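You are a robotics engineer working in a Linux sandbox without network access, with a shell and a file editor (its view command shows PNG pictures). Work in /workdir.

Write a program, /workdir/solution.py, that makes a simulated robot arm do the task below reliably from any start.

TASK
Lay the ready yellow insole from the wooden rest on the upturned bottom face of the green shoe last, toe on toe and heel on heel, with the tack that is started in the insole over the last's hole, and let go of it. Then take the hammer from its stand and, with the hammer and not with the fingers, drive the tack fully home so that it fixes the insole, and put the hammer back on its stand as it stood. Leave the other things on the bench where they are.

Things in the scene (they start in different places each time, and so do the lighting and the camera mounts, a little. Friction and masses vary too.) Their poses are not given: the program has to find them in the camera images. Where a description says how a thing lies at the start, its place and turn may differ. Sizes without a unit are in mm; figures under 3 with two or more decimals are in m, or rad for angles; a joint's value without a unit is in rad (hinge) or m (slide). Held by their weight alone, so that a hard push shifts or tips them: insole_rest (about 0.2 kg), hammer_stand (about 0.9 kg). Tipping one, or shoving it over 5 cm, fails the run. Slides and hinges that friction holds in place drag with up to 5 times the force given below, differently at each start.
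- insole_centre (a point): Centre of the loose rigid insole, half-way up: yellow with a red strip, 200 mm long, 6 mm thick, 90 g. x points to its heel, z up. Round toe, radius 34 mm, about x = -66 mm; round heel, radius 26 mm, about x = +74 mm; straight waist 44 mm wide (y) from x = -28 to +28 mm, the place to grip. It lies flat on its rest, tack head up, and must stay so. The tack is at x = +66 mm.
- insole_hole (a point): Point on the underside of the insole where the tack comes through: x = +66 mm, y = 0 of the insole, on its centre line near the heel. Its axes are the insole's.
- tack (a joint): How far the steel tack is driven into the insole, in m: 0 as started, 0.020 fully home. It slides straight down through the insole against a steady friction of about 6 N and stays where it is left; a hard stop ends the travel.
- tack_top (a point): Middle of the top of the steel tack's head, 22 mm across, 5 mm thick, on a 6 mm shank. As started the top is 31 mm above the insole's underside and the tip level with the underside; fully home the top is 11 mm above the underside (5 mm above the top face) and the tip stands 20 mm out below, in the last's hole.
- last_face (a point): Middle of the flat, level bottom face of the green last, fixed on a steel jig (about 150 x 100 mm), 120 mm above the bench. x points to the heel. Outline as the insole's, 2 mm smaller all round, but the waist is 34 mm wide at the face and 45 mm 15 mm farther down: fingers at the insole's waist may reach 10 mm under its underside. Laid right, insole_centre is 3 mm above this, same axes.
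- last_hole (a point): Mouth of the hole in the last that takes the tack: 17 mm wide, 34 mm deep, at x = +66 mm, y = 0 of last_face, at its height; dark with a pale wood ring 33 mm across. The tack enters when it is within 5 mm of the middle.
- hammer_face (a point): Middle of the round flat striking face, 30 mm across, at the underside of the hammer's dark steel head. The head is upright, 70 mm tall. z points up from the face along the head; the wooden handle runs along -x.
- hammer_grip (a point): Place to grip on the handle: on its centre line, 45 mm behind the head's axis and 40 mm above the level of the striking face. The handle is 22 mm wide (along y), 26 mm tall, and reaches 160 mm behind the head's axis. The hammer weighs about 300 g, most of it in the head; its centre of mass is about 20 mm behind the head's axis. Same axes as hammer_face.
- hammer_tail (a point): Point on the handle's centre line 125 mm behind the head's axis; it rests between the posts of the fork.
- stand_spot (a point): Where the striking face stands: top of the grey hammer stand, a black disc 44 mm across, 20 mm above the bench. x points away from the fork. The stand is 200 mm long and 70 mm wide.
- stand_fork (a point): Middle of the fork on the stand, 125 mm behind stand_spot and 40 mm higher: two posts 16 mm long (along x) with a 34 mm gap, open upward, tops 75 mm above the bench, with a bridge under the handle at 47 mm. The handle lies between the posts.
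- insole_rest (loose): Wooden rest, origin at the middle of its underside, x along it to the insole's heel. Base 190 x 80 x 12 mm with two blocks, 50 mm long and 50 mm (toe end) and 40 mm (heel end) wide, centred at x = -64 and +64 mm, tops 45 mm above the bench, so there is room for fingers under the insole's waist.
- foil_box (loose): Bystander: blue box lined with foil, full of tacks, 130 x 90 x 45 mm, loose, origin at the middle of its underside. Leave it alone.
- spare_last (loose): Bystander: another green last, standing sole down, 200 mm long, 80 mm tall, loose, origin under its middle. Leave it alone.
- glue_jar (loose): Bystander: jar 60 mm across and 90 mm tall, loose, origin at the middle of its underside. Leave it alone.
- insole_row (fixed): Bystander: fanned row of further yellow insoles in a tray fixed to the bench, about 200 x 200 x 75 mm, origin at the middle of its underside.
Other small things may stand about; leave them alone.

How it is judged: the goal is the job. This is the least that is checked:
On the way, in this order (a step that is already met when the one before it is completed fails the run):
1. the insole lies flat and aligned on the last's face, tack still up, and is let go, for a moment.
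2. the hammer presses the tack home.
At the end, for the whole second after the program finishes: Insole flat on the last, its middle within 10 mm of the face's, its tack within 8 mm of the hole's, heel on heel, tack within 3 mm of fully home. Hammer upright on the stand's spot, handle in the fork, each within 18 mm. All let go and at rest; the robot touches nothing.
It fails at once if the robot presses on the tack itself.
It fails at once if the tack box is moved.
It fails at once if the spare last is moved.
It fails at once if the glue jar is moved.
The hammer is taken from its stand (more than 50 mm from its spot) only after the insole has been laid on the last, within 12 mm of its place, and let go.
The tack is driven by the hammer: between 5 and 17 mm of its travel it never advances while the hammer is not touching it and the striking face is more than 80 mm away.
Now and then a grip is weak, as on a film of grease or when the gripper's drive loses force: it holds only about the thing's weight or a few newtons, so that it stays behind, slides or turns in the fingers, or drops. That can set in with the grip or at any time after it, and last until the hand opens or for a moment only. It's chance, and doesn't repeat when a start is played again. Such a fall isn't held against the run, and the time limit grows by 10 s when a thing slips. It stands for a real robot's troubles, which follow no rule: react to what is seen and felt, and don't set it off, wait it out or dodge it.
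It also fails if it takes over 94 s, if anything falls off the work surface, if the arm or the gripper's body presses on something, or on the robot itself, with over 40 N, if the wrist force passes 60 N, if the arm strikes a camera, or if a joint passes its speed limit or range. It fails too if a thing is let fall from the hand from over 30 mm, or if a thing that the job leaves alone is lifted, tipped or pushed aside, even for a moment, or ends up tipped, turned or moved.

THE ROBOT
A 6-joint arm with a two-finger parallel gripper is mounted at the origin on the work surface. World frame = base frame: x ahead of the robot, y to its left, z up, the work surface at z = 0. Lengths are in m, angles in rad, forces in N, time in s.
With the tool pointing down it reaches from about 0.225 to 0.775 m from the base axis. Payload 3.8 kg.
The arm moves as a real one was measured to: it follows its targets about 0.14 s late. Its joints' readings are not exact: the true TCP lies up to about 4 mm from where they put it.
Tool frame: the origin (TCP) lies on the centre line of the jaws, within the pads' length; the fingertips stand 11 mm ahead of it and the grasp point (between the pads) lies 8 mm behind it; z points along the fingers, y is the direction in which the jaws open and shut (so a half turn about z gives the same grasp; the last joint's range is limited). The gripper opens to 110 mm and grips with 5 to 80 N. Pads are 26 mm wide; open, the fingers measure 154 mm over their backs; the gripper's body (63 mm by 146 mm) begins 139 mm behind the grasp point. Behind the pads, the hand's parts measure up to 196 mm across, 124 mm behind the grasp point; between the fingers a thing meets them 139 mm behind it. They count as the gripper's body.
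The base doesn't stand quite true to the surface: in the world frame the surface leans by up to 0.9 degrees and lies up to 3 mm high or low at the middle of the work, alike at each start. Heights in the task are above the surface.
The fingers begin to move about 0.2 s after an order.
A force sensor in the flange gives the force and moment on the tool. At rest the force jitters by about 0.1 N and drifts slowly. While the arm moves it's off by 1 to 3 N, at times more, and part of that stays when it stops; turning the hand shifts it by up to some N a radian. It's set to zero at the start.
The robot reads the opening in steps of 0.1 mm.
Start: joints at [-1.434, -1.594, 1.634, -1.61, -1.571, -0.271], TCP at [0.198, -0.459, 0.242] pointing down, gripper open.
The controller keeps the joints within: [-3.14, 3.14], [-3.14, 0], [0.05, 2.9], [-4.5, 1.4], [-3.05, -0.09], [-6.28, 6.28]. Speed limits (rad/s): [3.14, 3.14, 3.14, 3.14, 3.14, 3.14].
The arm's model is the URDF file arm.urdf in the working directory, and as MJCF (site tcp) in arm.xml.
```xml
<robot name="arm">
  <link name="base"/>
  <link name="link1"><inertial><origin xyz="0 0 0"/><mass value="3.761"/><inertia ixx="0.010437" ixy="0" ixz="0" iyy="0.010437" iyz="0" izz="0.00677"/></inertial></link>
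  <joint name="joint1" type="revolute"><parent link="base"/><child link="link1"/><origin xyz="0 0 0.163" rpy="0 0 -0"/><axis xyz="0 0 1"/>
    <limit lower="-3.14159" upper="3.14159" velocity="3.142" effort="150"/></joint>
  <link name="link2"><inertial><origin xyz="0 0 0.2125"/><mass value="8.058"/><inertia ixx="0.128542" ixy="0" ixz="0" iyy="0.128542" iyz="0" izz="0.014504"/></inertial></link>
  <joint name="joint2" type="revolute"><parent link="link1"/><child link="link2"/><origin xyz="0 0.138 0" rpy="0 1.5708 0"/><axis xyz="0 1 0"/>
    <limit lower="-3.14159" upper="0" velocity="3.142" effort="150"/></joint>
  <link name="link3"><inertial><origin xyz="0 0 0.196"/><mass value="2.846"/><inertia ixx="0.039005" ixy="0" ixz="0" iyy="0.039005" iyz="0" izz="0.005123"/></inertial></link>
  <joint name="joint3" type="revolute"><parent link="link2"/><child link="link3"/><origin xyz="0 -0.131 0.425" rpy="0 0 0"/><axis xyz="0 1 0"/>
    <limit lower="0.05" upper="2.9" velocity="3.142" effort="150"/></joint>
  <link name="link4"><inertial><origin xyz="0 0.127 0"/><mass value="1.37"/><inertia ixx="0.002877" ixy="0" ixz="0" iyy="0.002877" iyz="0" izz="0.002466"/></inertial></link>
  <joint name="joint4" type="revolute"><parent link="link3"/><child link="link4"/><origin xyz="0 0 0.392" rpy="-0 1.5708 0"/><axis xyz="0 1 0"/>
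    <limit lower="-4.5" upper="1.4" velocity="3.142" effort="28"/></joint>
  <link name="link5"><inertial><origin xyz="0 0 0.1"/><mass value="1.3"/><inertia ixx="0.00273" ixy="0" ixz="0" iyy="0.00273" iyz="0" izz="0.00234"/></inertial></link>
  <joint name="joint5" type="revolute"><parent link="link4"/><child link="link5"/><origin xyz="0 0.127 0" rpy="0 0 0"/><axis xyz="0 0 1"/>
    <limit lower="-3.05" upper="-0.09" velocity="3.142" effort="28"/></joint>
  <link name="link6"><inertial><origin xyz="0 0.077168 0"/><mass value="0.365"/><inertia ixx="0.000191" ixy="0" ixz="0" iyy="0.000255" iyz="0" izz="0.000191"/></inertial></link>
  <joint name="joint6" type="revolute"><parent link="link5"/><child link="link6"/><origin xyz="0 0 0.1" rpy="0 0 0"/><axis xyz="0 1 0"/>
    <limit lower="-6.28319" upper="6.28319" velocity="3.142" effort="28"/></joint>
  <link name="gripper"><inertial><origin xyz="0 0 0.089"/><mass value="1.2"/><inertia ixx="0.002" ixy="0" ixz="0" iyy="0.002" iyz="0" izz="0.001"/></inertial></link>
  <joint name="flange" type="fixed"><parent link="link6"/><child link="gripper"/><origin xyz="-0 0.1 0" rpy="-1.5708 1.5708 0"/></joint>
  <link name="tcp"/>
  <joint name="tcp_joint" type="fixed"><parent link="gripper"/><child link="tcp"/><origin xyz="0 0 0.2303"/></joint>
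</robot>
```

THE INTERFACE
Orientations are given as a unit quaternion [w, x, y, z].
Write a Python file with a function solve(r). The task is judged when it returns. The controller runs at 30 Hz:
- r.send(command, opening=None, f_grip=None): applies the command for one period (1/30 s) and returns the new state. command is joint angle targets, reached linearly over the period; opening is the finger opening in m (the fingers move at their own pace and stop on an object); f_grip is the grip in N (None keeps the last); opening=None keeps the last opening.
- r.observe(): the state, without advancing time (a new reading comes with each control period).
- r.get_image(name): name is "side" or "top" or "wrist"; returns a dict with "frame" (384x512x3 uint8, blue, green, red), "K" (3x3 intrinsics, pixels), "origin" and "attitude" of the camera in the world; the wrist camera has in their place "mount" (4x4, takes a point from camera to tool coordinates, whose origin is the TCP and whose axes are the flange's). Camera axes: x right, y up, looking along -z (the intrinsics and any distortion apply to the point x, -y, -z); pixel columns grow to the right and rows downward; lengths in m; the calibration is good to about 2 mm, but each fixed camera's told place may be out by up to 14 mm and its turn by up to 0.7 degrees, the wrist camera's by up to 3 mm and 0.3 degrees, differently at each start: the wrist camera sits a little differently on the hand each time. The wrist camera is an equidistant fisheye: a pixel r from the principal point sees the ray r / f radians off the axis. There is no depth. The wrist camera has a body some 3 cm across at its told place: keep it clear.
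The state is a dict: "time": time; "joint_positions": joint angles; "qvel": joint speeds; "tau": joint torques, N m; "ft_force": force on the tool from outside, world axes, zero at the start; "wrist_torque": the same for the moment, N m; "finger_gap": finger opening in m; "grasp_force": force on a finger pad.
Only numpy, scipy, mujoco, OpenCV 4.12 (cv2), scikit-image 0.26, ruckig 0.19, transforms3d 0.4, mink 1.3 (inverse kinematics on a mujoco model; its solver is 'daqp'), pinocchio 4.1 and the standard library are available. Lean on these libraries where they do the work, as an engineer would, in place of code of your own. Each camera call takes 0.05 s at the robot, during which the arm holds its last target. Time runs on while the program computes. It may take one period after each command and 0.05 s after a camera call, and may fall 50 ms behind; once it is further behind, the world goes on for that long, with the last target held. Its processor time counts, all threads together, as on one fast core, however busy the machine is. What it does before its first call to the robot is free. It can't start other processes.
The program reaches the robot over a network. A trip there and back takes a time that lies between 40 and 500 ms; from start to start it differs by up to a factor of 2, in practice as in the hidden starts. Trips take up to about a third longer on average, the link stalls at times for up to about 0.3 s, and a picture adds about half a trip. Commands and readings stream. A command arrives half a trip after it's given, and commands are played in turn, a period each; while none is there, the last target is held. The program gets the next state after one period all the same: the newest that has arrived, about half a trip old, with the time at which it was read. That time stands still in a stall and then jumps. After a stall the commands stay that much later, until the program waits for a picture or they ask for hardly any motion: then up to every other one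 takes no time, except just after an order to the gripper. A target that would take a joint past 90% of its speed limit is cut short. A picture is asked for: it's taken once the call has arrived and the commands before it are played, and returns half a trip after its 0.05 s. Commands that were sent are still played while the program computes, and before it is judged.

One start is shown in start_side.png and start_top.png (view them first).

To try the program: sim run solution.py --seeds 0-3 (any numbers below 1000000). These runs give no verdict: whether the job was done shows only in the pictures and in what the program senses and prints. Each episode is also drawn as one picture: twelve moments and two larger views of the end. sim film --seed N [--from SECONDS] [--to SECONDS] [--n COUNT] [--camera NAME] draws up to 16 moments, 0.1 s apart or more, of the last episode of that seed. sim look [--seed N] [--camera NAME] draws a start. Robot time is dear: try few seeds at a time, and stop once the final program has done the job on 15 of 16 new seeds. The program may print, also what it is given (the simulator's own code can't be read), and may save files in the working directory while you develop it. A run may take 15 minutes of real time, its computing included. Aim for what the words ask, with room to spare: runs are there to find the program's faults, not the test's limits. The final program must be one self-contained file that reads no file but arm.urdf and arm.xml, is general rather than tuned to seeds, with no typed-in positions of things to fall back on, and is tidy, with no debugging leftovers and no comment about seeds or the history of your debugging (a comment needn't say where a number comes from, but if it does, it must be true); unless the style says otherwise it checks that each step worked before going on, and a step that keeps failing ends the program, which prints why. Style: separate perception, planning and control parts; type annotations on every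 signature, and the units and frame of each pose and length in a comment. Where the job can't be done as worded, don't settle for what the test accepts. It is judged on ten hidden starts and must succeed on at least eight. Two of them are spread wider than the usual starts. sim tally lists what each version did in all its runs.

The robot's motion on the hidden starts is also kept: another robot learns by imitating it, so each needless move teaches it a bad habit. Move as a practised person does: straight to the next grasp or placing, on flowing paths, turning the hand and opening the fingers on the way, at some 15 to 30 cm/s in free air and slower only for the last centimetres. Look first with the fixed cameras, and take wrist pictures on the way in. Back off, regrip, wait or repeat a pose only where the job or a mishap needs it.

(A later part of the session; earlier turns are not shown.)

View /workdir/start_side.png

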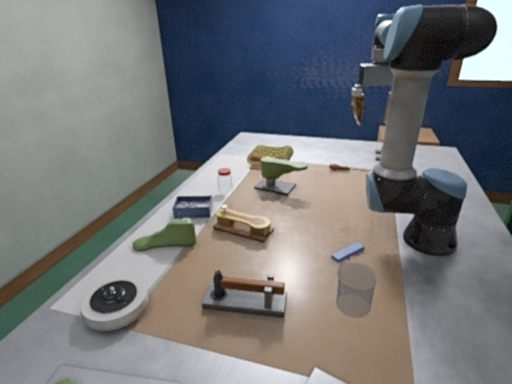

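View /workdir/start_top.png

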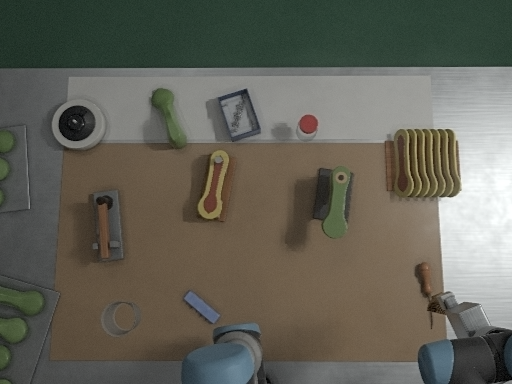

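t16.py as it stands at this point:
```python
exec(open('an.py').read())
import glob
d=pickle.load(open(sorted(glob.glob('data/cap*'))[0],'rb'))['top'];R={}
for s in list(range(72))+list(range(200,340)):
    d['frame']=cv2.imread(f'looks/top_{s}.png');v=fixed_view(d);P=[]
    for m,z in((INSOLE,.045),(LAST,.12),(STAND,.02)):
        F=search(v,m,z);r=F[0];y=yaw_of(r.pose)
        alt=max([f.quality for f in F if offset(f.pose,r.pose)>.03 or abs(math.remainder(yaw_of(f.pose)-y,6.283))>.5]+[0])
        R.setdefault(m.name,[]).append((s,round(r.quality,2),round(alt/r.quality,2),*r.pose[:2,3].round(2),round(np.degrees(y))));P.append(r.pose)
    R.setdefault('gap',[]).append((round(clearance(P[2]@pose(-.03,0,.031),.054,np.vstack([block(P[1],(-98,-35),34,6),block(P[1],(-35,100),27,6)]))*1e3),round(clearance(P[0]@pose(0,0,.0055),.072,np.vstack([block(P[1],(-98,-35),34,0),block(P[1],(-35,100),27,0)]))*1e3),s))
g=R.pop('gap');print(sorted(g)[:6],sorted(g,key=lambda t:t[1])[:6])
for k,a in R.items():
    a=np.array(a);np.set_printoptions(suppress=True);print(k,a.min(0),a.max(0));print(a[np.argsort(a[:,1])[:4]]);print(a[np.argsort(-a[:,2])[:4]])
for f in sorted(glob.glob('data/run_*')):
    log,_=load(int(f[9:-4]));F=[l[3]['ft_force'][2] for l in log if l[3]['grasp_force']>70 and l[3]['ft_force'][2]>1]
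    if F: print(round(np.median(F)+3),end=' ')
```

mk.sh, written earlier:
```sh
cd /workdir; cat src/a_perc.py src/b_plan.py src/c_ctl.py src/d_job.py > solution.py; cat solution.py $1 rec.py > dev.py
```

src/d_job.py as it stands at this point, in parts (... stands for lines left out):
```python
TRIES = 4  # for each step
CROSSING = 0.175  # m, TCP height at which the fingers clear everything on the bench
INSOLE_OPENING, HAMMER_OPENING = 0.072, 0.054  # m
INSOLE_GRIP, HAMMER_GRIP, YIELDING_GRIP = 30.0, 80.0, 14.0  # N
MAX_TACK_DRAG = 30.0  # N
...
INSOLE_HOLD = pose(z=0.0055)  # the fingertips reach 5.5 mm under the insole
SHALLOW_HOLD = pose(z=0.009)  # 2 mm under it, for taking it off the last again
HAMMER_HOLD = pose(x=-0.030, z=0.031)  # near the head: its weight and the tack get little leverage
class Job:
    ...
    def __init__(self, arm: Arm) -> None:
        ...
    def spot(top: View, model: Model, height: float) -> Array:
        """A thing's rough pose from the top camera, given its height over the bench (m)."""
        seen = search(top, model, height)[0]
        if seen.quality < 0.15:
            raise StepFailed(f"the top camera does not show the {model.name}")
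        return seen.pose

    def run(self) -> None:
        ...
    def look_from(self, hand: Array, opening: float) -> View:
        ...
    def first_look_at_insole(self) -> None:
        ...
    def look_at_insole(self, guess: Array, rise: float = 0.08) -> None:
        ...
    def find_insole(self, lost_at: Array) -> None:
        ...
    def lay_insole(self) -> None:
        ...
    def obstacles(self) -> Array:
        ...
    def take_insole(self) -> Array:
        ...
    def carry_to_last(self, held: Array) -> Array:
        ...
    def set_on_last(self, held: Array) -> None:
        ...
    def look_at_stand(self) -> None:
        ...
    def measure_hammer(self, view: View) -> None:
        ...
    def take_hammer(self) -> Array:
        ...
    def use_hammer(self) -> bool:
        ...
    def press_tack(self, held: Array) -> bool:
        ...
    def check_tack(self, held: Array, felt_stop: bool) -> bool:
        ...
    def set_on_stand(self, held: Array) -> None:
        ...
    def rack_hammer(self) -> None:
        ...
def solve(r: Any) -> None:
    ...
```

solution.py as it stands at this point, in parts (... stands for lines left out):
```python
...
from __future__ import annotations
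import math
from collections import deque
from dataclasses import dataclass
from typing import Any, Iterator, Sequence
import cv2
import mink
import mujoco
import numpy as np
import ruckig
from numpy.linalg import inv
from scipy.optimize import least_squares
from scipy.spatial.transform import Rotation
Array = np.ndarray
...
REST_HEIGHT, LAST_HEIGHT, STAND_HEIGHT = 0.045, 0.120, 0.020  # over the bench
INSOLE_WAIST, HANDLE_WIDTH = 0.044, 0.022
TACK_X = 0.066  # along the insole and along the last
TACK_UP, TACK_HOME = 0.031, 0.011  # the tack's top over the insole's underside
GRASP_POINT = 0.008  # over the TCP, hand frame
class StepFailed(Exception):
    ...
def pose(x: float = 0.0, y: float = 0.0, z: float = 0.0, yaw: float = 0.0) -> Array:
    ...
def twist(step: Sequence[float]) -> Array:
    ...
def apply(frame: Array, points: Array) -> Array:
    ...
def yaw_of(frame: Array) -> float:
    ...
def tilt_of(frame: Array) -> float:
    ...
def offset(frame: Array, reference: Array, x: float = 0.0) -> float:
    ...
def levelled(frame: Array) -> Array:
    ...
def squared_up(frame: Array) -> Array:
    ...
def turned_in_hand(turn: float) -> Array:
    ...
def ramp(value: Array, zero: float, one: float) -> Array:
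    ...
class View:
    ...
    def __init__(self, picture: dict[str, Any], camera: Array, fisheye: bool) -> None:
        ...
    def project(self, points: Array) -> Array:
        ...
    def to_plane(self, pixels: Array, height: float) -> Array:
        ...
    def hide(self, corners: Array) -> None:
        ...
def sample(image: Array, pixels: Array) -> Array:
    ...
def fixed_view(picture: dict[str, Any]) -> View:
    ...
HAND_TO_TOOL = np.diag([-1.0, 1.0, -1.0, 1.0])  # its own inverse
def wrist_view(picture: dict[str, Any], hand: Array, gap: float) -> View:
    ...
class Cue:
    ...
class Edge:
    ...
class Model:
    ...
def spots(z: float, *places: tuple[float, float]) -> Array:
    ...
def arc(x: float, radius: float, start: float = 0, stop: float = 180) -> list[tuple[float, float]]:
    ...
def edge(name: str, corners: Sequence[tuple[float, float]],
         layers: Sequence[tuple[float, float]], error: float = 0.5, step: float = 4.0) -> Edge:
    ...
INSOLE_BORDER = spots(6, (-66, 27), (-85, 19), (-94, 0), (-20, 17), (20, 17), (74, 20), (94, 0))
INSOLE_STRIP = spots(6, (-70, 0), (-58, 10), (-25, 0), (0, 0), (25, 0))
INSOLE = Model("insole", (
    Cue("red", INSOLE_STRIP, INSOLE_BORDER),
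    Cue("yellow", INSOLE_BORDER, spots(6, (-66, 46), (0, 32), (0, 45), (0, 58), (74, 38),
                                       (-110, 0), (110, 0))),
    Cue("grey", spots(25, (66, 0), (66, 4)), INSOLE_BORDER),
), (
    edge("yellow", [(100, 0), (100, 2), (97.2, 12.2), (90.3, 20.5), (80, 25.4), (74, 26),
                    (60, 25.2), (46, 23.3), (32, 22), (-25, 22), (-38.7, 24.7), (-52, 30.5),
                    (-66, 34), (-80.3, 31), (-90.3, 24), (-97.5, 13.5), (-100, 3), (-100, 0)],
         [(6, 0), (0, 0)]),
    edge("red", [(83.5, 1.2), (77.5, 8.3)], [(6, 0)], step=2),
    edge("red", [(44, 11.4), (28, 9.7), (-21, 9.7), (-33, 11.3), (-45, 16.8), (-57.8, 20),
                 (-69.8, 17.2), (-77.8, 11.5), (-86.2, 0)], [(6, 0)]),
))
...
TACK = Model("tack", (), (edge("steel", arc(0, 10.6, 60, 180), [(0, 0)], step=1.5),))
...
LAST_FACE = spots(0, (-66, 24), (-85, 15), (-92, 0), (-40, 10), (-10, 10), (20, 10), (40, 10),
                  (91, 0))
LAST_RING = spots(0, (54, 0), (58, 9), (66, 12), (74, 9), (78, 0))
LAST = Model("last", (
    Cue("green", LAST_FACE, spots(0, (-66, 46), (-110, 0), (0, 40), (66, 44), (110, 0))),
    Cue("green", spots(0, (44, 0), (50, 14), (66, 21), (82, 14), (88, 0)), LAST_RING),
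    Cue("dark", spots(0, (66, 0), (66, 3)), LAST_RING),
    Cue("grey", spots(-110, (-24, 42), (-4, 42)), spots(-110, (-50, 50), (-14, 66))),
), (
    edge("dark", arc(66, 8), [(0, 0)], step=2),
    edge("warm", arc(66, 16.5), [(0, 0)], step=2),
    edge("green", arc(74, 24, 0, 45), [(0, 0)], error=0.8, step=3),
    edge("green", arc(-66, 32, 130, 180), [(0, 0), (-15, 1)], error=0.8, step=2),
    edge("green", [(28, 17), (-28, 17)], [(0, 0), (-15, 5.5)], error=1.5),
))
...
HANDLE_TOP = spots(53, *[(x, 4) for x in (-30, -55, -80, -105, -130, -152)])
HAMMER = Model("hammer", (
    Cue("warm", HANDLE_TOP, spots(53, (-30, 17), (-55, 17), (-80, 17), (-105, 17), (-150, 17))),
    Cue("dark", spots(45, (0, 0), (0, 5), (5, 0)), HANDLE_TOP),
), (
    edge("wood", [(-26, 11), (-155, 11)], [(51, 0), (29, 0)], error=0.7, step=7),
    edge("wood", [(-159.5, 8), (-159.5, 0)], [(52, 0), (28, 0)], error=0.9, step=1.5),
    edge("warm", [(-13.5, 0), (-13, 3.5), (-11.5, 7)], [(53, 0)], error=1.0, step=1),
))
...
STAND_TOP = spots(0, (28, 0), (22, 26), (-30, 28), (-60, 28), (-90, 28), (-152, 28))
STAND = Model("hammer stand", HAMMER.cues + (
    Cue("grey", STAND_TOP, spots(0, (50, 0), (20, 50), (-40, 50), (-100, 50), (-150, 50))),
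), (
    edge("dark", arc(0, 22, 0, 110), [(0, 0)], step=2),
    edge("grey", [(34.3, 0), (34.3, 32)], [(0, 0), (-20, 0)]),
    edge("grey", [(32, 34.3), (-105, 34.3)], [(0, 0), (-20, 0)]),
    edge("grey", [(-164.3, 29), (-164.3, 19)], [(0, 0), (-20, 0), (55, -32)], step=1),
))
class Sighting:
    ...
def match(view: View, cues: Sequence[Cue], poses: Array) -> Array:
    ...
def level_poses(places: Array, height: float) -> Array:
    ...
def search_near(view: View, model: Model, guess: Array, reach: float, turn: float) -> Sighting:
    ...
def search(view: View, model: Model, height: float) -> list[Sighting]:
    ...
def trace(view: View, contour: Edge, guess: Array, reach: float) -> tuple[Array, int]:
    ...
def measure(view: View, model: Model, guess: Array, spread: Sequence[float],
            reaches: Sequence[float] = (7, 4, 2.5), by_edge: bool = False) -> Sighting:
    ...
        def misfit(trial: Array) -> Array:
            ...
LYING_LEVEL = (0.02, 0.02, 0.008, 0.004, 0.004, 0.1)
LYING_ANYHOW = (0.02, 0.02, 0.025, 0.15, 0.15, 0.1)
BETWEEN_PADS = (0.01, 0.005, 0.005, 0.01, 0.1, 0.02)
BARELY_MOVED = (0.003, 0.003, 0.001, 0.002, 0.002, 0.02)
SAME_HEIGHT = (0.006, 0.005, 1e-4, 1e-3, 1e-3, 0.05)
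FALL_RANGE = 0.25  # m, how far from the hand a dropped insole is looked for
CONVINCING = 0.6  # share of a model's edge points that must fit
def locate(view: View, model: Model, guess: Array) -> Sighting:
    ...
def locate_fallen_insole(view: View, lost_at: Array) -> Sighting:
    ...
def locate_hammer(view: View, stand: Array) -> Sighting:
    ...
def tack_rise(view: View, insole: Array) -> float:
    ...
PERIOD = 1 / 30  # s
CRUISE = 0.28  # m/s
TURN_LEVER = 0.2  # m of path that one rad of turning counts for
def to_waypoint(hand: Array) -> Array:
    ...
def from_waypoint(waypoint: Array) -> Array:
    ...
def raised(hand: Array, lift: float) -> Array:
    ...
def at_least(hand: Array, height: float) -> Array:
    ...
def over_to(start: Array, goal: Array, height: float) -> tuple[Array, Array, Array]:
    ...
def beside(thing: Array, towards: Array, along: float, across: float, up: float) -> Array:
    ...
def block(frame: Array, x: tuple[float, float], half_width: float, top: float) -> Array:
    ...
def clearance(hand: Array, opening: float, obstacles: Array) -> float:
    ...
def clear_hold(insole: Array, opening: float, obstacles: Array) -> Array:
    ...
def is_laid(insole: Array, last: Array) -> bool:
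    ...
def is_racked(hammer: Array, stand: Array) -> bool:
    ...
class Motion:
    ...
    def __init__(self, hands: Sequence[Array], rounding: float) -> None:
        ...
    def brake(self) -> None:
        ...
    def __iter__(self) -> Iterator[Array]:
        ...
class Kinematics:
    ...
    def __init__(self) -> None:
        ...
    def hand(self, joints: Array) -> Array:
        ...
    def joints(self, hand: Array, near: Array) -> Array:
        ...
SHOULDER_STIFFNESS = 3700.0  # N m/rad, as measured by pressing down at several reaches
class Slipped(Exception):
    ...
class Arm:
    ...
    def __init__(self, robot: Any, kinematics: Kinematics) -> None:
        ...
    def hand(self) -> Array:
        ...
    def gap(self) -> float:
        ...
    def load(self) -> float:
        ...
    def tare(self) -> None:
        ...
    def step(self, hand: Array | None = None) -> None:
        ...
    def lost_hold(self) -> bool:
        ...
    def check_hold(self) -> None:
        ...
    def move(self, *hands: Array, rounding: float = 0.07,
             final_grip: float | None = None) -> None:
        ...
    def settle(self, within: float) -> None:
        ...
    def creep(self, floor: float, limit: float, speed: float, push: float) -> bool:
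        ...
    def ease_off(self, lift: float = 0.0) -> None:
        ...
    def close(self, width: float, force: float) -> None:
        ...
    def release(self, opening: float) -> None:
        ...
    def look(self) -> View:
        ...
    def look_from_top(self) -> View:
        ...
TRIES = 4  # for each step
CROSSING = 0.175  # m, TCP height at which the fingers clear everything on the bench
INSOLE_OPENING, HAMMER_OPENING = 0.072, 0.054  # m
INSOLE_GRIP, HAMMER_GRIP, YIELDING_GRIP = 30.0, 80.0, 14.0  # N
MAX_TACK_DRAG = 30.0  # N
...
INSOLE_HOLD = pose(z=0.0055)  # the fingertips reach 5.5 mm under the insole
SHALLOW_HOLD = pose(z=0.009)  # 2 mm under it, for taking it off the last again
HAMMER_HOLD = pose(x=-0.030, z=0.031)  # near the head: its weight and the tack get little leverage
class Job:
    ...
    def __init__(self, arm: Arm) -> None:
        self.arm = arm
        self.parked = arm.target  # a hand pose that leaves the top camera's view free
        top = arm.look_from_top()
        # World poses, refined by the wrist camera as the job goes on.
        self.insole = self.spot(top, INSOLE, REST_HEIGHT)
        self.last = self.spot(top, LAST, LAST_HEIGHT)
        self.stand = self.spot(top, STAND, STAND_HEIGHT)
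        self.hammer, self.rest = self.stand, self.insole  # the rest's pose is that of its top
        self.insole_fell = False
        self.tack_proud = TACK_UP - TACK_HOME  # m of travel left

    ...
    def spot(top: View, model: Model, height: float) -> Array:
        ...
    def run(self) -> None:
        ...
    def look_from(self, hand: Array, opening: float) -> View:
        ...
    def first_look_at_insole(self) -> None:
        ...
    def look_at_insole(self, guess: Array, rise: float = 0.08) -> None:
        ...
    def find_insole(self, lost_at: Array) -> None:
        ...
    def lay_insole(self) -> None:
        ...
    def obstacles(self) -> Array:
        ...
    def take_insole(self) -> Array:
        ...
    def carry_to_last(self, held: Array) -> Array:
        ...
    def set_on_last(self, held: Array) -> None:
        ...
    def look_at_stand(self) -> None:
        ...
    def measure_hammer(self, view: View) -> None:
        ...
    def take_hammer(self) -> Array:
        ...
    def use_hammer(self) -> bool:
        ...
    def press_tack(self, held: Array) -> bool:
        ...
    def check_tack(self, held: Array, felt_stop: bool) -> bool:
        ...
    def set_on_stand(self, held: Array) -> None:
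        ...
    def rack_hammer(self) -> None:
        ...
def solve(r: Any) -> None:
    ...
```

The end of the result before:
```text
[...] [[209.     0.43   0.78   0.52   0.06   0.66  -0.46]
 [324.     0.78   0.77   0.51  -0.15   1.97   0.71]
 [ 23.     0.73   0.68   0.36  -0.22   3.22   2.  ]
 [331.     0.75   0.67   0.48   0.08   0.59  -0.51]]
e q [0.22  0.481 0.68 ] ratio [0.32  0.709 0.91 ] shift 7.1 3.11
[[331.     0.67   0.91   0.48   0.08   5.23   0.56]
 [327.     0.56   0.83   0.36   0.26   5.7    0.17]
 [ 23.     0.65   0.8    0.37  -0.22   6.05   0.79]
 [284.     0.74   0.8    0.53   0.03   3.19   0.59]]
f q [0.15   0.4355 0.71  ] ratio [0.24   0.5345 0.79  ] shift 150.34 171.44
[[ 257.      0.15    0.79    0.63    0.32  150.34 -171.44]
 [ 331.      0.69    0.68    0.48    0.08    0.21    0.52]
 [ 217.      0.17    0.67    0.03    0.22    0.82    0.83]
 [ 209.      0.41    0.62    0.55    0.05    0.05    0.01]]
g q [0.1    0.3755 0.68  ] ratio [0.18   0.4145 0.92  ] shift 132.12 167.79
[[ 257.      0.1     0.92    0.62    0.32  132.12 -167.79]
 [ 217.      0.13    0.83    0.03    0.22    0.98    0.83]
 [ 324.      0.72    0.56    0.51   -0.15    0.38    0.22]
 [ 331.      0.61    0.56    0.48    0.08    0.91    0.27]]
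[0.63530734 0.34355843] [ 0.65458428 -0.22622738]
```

```bash
cd /workdir && cat t13.py; sed -n 1,40p t2.py; grep -n "STAND_TOP" -B8 -A10 src/a_perc.py | head -50
```

```text
exec(open('an.py').read())
import glob
for f in sorted(glob.glob('data/run_*')):
    tag=int(f[9:-4]);log,imgs=load(tag);top=fixed_view(imgs[0][1]);S=search(top,STAND,.02)[0].pose
    w=[i for i in imgs if i[0]=='wrist' and abs(i[3]['finger_gap']-.054)<.003]
    if not w: continue
    s=locate(wv(w[0]),STAND,S);S=levelled(s.pose);o=f'{tag} S{s.quality:.2f}'
    for i in w:
        v=wv(i);h=locate_hammer(v,S);o+=f' | {h.quality:.2f} {np.round((inv(S)@h.pose)[:2,3]*1e3).astype(int)}'
    print(o)
exec((open('src/a_perc.py').read()+open('src/b_plan.py').read()).replace('from __future__ import annotations',''))
import pickle,time
def pitch_of(f): return math.atan2(-f[2,0],f[2,2])
M=mujoco.MjModel.from_xml_path('arm.xml');D=mujoco.MjData(M)
def fk(q):
    D.qpos[:]=q;mujoco.mj_kinematics(M,D);T=np.eye(4);T[:3,:3]=D.site_xmat[0].reshape(3,3);T[:3,3]=D.site_xpos[0];return T@HAND_TO_TOOL
def wv(i): return wrist_view(i[1],fk(i[3]['joint_positions']),i[3]['finger_gap'])
def draw(v,ms,k=3):
    im=(v.colour*(.6+.4*v.clear[...,None])).astype(np.uint8);im=cv2.resize(im,None,fx=k,fy=k,interpolation=cv2.INTER_CUBIC)
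    for m,T in ms:
        for e in m.edges:
            t,_=trace(v,e,T,2.5)
            if not len(t): continue
            for u in t[:,3:5]: cv2.circle(im,tuple(np.round((u+.5)*k-.5).astype(int)),1,(0,0,255),-1)
            for u in v.project(apply(T,t[:,:3])): cv2.circle(im,tuple(np.round((u+.5)*k-.5).astype(int)),1,(255,255,0),-1)
    return im
def fmt(r,pt=(0,0,0)): return f'q{r.quality:.2f} {np.round(apply(r.pose,np.array(pt))*1e3,1)} yaw {np.degrees(yaw_of(r.pose)):.1f} pitch {np.degrees(pitch_of(r.pose)):.1f}'
SP=(.02,.02,.008,.005,.005,.1)
if __name__=='__main__':
  out=[]
  for tag,idx in((61887,dict(L=[0,1,2],H=[3,4,5,7],I=[8,9,10,11])),(20799,dict(L=[0,1,2],I=[3,4,5,6],H=[7,8,9,11]))):
    log,imgs=pickle.load(open(f'data/run_{tag}.pkl','rb'))
    W=[wv(i) for i in imgs if i[0]=='wrist'][1::2];top=fixed_view(imgs[0][1])
    for k,m,z,pt in(('I',INSOLE,.045,(.066,0,0)),('L',LAST,.12,(.066,0,0)),('H',STAND,.02,(0,0,0))):
        g=search(top,m,z)[0];print(k,'top',fmt(g,pt))
        for i in idx[k]:
            t=time.process_time();n=search_near(W[i],m,g.pose,.03,.1);r=measure(W[i],m,n.pose,SP);ms=[(m,r.pose)]
            print('  ',i,f'{n.quality:.2f}',fmt(r,pt),f'{time.process_time()-t:.3f}')
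            if k=='H':
                h=measure(W[i],HAMMER,r.pose,(.01,.01,.003,.005,.005,.05));print('        ham',fmt(h));ms.append((HAMMER,h.pose))
            if k=='I':
                h=measure(W[i],TACK,r.pose@pose(.066,0,.031),(.0005,.0005,.02,.001,.001,.001));print('        tack',fmt(h));ms.append((TACK,h.pose))
            if i in idx[k][:3:2] : out.append(draw(W[i],ms)[90:990,500:1180] if k=='L' and i==2 else draw(W[i],ms)[90:990,350:1030])
  cv2.imwrite('v.png',np.vstack([np.hstack(out[:3]),np.hstack(out[3:6])]));cv2.imwrite('v2.png',np.vstack([np.hstack(out[6:9]),np.hstack(out[9:])]))
292-    Cue("dark", spots(45, (0, 0), (0, 5), (5, 0)), HANDLE_TOP),
293-), (
294-    edge("wood", [(-26, 11), (-155, 11)], [(51, 0), (29, 0)], error=0.7, step=7),
295-    edge("wood", [(-159.5, 8), (-159.5, 0)], [(52, 0), (28, 0)], error=0.9, step=1.5),
296-    edge("warm", [(-13.5, 0), (-13, 3.5), (-11.5, 7)], [(53, 0)], error=1.0, step=1),
297-))
298-
299-# Frame: stand_spot. The cues are those of the stand with the hammer on it.
300:STAND_TOP = spots(0, (28, 0), (22, 26), (-30, 28), (-60, 28), (-90, 28), (-152, 28))
301-STAND = Model("hammer stand", HAMMER.cues + (
302:    Cue("grey", STAND_TOP, spots(0, (50, 0), (20, 50), (-40, 50), (-100, 50), (-150, 50))),
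303-), (
304-    edge("dark", arc(0, 22, 0, 110), [(0, 0)], step=2),
305-    edge("grey", [(34.3, 0), (34.3, 32)], [(0, 0), (-20, 0)]),
306-    edge("grey", [(32, 34.3), (-105, 34.3)], [(0, 0), (-20, 0)]),
307-    edge("grey", [(-164.3, 29), (-164.3, 19)], [(0, 0), (-20, 0), (55, -32)], step=1),
308-))
309-
310-
311-# ======================================================================================
312-# Perception: finding and measuring
```

```bash
cd /workdir && python - <<'E'
p='src/a_perc.py';s=open(p).read()
old=s[s.index('STAND = Model("hammer stand", HAMMER.cues + ('):s.index('    edge("dark", arc(0, 22, 0, 110)')]
new='''STAND = Model("hammer stand", (
    *(Cue("warm", spots(53, *[(x, 4) for x in stretch]), spots(15, *[(x, 26) for x in stretch]))
      for stretch in ((-30, -55, -80, -105, -150), (-30, -55, -80), (-105, -150))),  # the handle
    HAMMER.cues[1],  # the head
    Cue("dark", spots(0, (0, 17), (12, 12)), spots(55, (-125, 24))),  # the disc against the fork
    Cue("grey", STAND_TOP, spots(0, (50, 0), (20, 50), (-40, 50), (-100, 50), (-150, 50))),
), (
'''
s=s.replace(old,new);open(p,'w').write(s)
p='src/d_job.py';s=open(p).read();s=s.replace('seen.quality < 0.15','seen.quality < 0.08');open(p,'w').write(s)
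E
cat > t19.py <<'E'
exec(open('an.py').read())
import glob
OLD=Model('o',HAMMER.cues+STAND.cues[-1:],STAND.edges);rg=np.random.default_rng(0)
for f in sorted(glob.glob('data/run_*')):
    tag=int(f[9:-4]);log,imgs=load(tag);top=fixed_view(imgs[0][1]);t=time.process_time();S=search(top,STAND,.02)[0];t=time.process_time()-t
    w=[i for i in imgs if i[0]=='wrist' and abs(i[3]['finger_gap']-.054)<.003]
    if not w: continue
    v=wv(w[0]);ref=locate(v,OLD,S.pose);o=f'{tag} top {S.quality:.2f} {t:.2f}s ref {ref.quality:.2f}'
    G=[ref.pose@pose(*rg.uniform(-.022,.022,2),0,rg.uniform(-.08,.08)) for _ in range(8)]
    for m in (OLD,STAND):
        r=[locate(v,m,g) for g in G];n=[search_near(v,m,g,.036,.12) for g in G]
        o+=' | near q%.2f %.1f  fit q%.2f %.1f'%(min(x.quality for x in n),max(offset(x.pose,ref.pose) for x in n)*1e3,min(x.quality for x in r),max(offset(x.pose,ref.pose) for x in r)*1e3)
    print(o)
E
python t19.py
```

```text
104575 top 0.72 0.16s ref 0.92 | near q0.93 2.6  fit q0.92 0.0 | near q0.87 2.2  fit q0.92 0.0
129861 top 0.78 0.14s ref 1.00 | near q0.84 1.5  fit q1.00 0.0 | near q0.61 2.3  fit q1.00 0.0
147849 top 0.76 0.14s ref 0.98 | near q0.91 1.7  fit q0.97 0.0 | near q0.84 2.0  fit q0.97 0.0
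15413 top 0.82 0.18s ref 1.00 | near q0.91 2.5  fit q1.00 0.0 | near q0.83 2.9  fit q1.00 0.0
156509 top 0.75 0.12s ref 0.99 | near q0.94 1.7  fit q1.00 0.0 | near q0.88 2.3  fit q1.00 0.0
172205 top 0.71 0.14s ref 1.00 | near q0.90 4.7  fit q1.00 0.0 | near q0.82 4.1  fit q1.00 0.0
184628 top 0.82 0.13s ref 0.97 | near q0.81 3.3  fit q0.96 0.0 | near q0.70 2.1  fit q0.96 0.0
229861 top 0.78 0.13s ref 0.96 | near q0.81 7.5  fit q0.96 0.0 | near q0.50 6.8  fit q0.96 0.0
247849 top 0.76 0.12s ref 0.98 | near q0.91 1.9  fit q0.98 0.0 | near q0.84 2.2  fit q0.98 0.0
256509 top 0.75 0.12s ref 0.98 | near q0.94 1.8  fit q0.98 0.0 | near q0.88 2.2  fit q0.98 0.0
272205 top 0.71 0.16s ref 1.00 | near q0.90 4.7  fit q1.00 0.0 | near q0.81 3.7  fit q1.00 0.0
29139 top 0.64 0.17s ref 0.98 | near q0.87 0.8  fit q0.98 0.0 | near q0.79 3.9  fit q0.98 0.0
29861 top 0.78 0.12s ref 1.00 | near q0.82 1.5  fit q1.00 0.0 | near q0.59 2.5  fit q1.00 0.0
32602 top 0.60 0.17s ref 0.99 | near q0.93 2.3  fit q0.99 0.1 | near q0.55 10.1  fit q0.99 0.0
35768 top 0.75 0.13s ref 0.96 | near q0.91 1.0  fit q0.96 0.0 | near q0.83 2.5  fit q0.96 0.0
384628 top 0.82 0.13s ref 0.96 | near q0.81 3.3  fit q0.96 0.0 | near q0.70 2.2  fit q0.96 0.0
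404575 top 0.72 0.14s ref 0.92 | near q0.93 2.7  fit q0.93 0.1 | near q0.87 2.6  fit q0.93 0.1
4575 top 0.72 0.14s ref 0.93 | near q0.93 2.4  fit q0.93 0.0 | near q0.87 2.8  fit q0.92 0.0
47849 top 0.76 0.14s ref 0.97 | near q0.91 1.8  fit q0.97 0.0 | near q0.84 2.1  fit q0.97 0.0
56509 top 0.75 0.13s ref 0.99 | near q0.94 1.7  fit q0.99 0.0 | near q0.88 2.3  fit q0.99 0.0
72205 top 0.71 0.14s ref 1.00 | near q0.90 4.7  fit q1.00 0.0 | near q0.82 3.7  fit q1.00 0.0
73426 top 0.88 0.13s ref 0.99 | near q0.93 0.2  fit q0.99 0.0 | near q0.89 1.3  fit q0.99 0.0
77990 top 0.70 0.13s ref 0.95 | near q0.95 4.0  fit q0.94 0.0 | near q0.83 2.9  fit q0.95 0.0
83483 top 0.84 0.16s ref 0.99 | near q0.92 2.1  fit q0.99 0.0 | near q0.86 3.1  fit q0.99 0.0
84628 top 0.82 0.14s ref 0.98 | near q0.81 3.4  fit q0.96 0.0 | near q0.70 2.4  fit q0.97 0.0
88453 top 0.83 0.12s ref 0.95 | near q0.84 2.4  fit q0.94 0.0 | near q0.65 2.8  fit q0.94 0.0
94381 top 0.78 0.16s ref 0.99 | near q0.93 2.0  fit q0.99 0.0 | near q0.85 1.4  fit q0.98 0.0
```

```bash
cd /workdir && python - <<'E'
p='src/a_perc.py';s=open(p).read()
old=s[s.index('STAND = Model("hammer stand", ('):s.index('    edge("dark", arc(0, 22, 0, 110)')]
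s=s.replace(old,'''STAND = Model("hammer stand", HAMMER.cues + (
    Cue("grey", STAND_TOP, spots(0, (50, 0), (20, 50), (-40, 50), (-100, 50), (-150, 50))),
), (
''')
s=s.replace('''(55, -32)], step=1),
))
''','''(55, -32)], step=1),
))
# Telling it from all else on the bench takes more: wood along both halves of the handle, and
# the disc darker than the fork.
STAND_FROM_AFAR = Model(STAND.name, (
    *(Cue("warm", spots(53, *[(x, 4) for x in stretch]), spots(15, *[(x, 26) for x in stretch]))
      for stretch in ((-30, -55, -80, -105, -150), (-30, -55, -80), (-105, -150))),
    Cue("dark", spots(0, (0, 17), (12, 12)), spots(55, (-125, 24))),
    *STAND.cues[1:],
), ())
''')
open(p,'w').write(s)
p='src/d_job.py';s=open(p).read();s=s.replace('self.spot(top, STAND, STAND_HEIGHT)','self.spot(top, STAND_FROM_AFAR, STAND_HEIGHT)');open(p,'w').write(s)
E
sh mk.sh; sed -i 's/(STAND,.02)/(STAND_FROM_AFAR,.02)/' t16.py; python t16.py | head -32; sim run solution.py --seeds 1000-1003
```

```text
[(9, 397, 249), (10, 264, 8), (16, 349, 13), (21, 405, 336), (22, 247, 215), (24, 270, 7)] [(95, 22, 324), (168, 38, 18), (176, 38, 211), (326, 39, 22), (176, 40, 24), (347, 40, 299)]
insole [  0.     0.72   0.15   0.36  -0.37 -48.  ] [339.     0.89   0.82   0.67   0.42  50.  ]
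[[214.     0.72   0.24   0.43   0.27 -28.  ]
 [294.     0.74   0.82   0.64  -0.1  -23.  ]
 [215.     0.75   0.46   0.53  -0.27  14.  ]
 [ 46.     0.79   0.32   0.49   0.28  10.  ]]
[[294.     0.74   0.82   0.64  -0.1  -23.  ]
 [ 32.     0.79   0.75   0.64  -0.2   29.  ]
 [  9.     0.83   0.72   0.6    0.21  29.  ]
 [  5.     0.85   0.7    0.61   0.03 -10.  ]]
last [  0.     0.31   0.01   0.36  -0.39 -29.  ] [339.     0.86   0.37   0.66   0.42  26.  ]
[[ 41.     0.31   0.07   0.57  -0.3   14.  ]
 [304.     0.32   0.07   0.44   0.31   2.  ]
 [ 49.     0.4    0.08   0.54   0.27   2.  ]
 [271.     0.42   0.09   0.5    0.37 -15.  ]]
[[ 60.     0.62   0.37   0.53   0.37  18.  ]
 [298.     0.5    0.37   0.56   0.34  15.  ]
 [291.     0.61   0.36   0.62   0.18 -27.  ]
 [234.     0.66   0.36   0.44  -0.25  -9.  ]]
hammer stand [  0.     0.19   0.05   0.42  -0.4  -57.  ] [339.     0.89   0.78   0.72   0.45  52.  ]
[[217.     0.19   0.41   0.65  -0.23   5.  ]
 [257.     0.21   0.5    0.64   0.34   1.  ]
 [261.     0.37   0.19   0.59   0.37  -2.  ]
 [ 71.     0.41   0.14   0.61   0.32  -6.  ]]
[[209.     0.43   0.78   0.69   0.07   3.  ]
 [324.     0.78   0.77   0.67  -0.15  -3.  ]
 [ 23.     0.73   0.68   0.51  -0.28 -23.  ]
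 [331.     0.75   0.67   0.64   0.07  -3.  ]]
12 12 12 12 13 12 6 12 12 12 13 12 12 19 12 12 12 12 12 12 8 12 8 12 12 11 seed 1000: ran (29.7 s, 0.26 s of it while the program computed)
  peaks (forces smoothed over 0.04 s; joint_speed as a share of its limit): {'wrist_N': 22.95, 'joint_speed': 0.24}
  printed:
    The tack is seen -0.2 mm from home; stop felt: True.
    Done: the insole is tacked to the last and the hammer is on its stand.
seed 1001: ran (29.34 s, 0.18 s of it while the program computed)
  peaks (forces smoothed over 0.04 s; joint_speed as a share of its limit): {'wrist_N': 21.47, 'joint_speed': 0.22}
  printed:
    The tack is seen -0.8 mm from home; stop felt: True.
    Done: the insole is tacked to the last and the hammer is on its stand.
seed 1002: ran (26.47 s, 0.17 s of it while the program computed)
  peaks (forces smoothed over 0.04 s; joint_speed as a share of its limit): {'wrist_N': 19.19, 'joint_speed': 0.27}
  printed:
    The tack is seen -0.8 mm from home; stop felt: True.
    Done: the insole is tacked to the last and the hammer is on its stand.
seed 1003: ran (26.62 s, 0.17 s of it while the program computed)
  peaks (forces smoothed over 0.04 s; joint_speed as a share of its limit): {'wrist_N': 21.71, 'joint_speed': 0.23}
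  printed:
    The tack is seen -1.8 mm from home; stop felt: True.
    Done: the insole is tacked to the last and the hammer is on its stand.
seed 1000 drawn, picture: /workdir/pics/film_39_1000.png
seed 1001 drawn, picture: /workdir/pics/film_39_1001.png
seed 1002 drawn, picture: /workdir/pics/film_39_1002.png
seed 1003 drawn, picture: /workdir/pics/film_39_1003.png
4 run
```

View /workdir/pics/film_39_1000.png

```bash
cd /workdir && sim run solution.py --seeds 1004-1007
```

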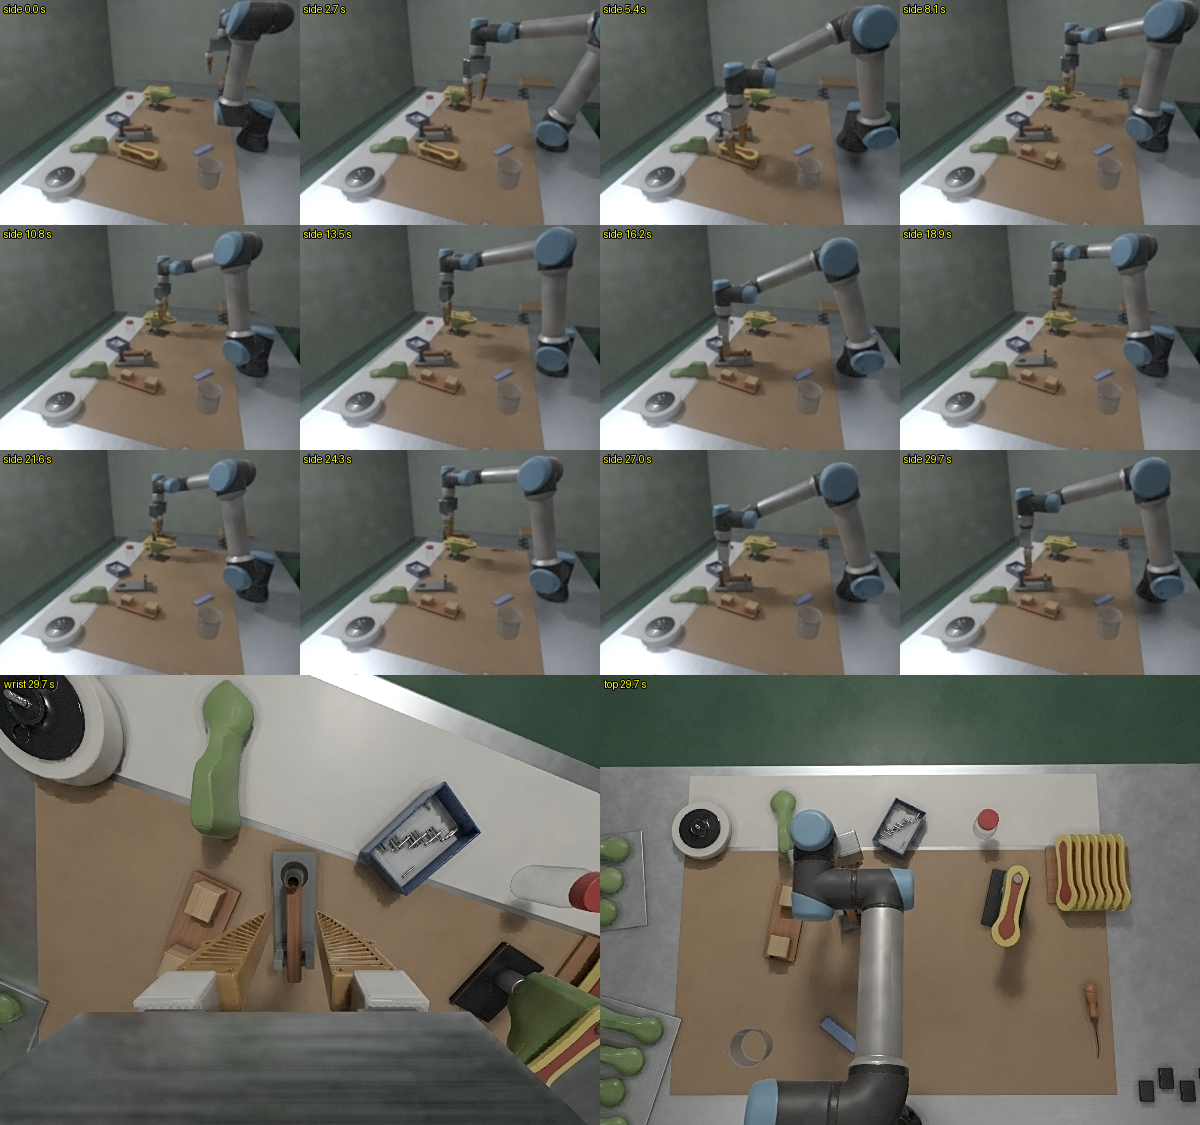

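```text
seed 1004: ran (28.84 s, 0.18 s of it while the program computed)
  peaks (forces smoothed over 0.04 s; joint_speed as a share of its limit): {'wrist_N': 21.78, 'joint_speed': 0.21}
  printed:
    The tack is seen -1.6 mm from home; stop felt: True.
    Done: the insole is tacked to the last and the hammer is on its stand.
seed 1005: ran (28.57 s, 0.18 s of it while the program computed)
  peaks (forces smoothed over 0.04 s; joint_speed as a share of its limit): {'wrist_N': 20.68, 'joint_speed': 0.34}
  printed:
    The tack is seen -0.0 mm from home; stop felt: True.
    Done: the insole is tacked to the last and the hammer is on its stand.
seed 1006: ran (27.08 s, 0.19 s of it while the program computed)
  peaks (forces smoothed over 0.04 s; joint_speed as a share of its limit): {'wrist_N': 21.65, 'joint_speed': 0.3}
  printed:
    The tack is seen -0.8 mm from home; stop felt: True.
    Done: the insole is tacked to the last and the hammer is on its stand.
seed 1007: ran (45.53 s, 0.2 s of it while the program computed)
  peaks (forces smoothed over 0.04 s; joint_speed as a share of its limit): {'wrist_N': 18.98, 'joint_speed': 0.21}
  printed:
    The tack is seen 18.0 mm from home; stop felt: False.
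    The tack is seen 1.2 mm from home; stop felt: True.
    Done: the insole is tacked to the last and the hammer is on its stand.
seed 1004 drawn, picture: /workdir/pics/film_43_1004.png
seed 1005 drawn, picture: /workdir/pics/film_43_1005.png
seed 1006 drawn, picture: /workdir/pics/film_43_1006.png
seed 1007 drawn, picture: /workdir/pics/film_43_1007.png
4 run
```

View /workdir/pics/film_43_1007.png

```bash
cd /workdir && sim film --seed 1007 --from 14 --to 29 --n 16 --camera wrist
```

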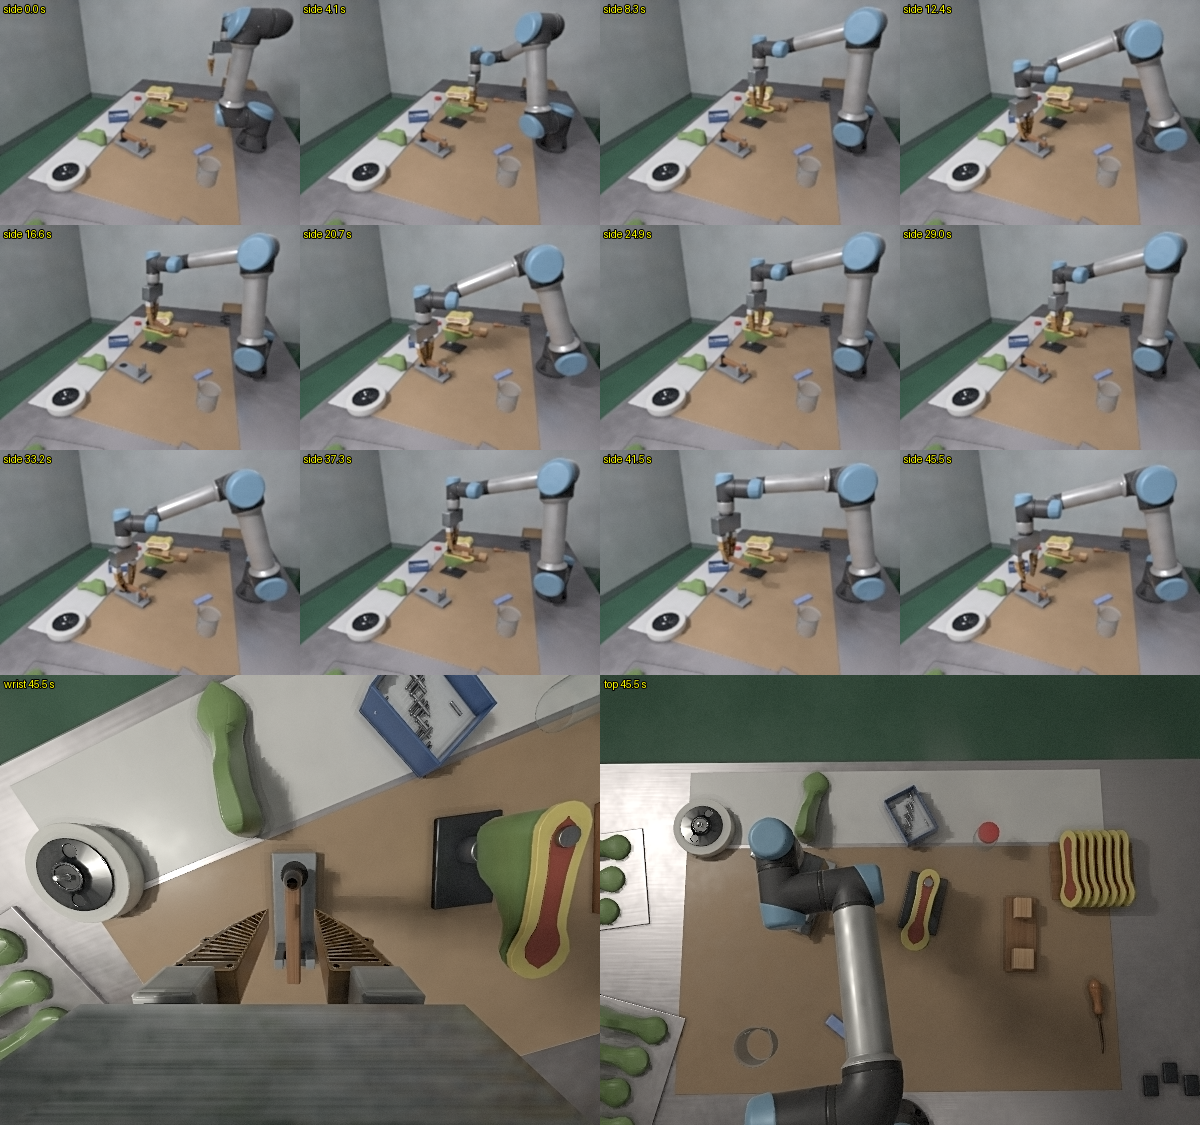

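```text
picture: /workdir/pics/part_1_1007.png
```

View /workdir/pics/part_1_1007.png

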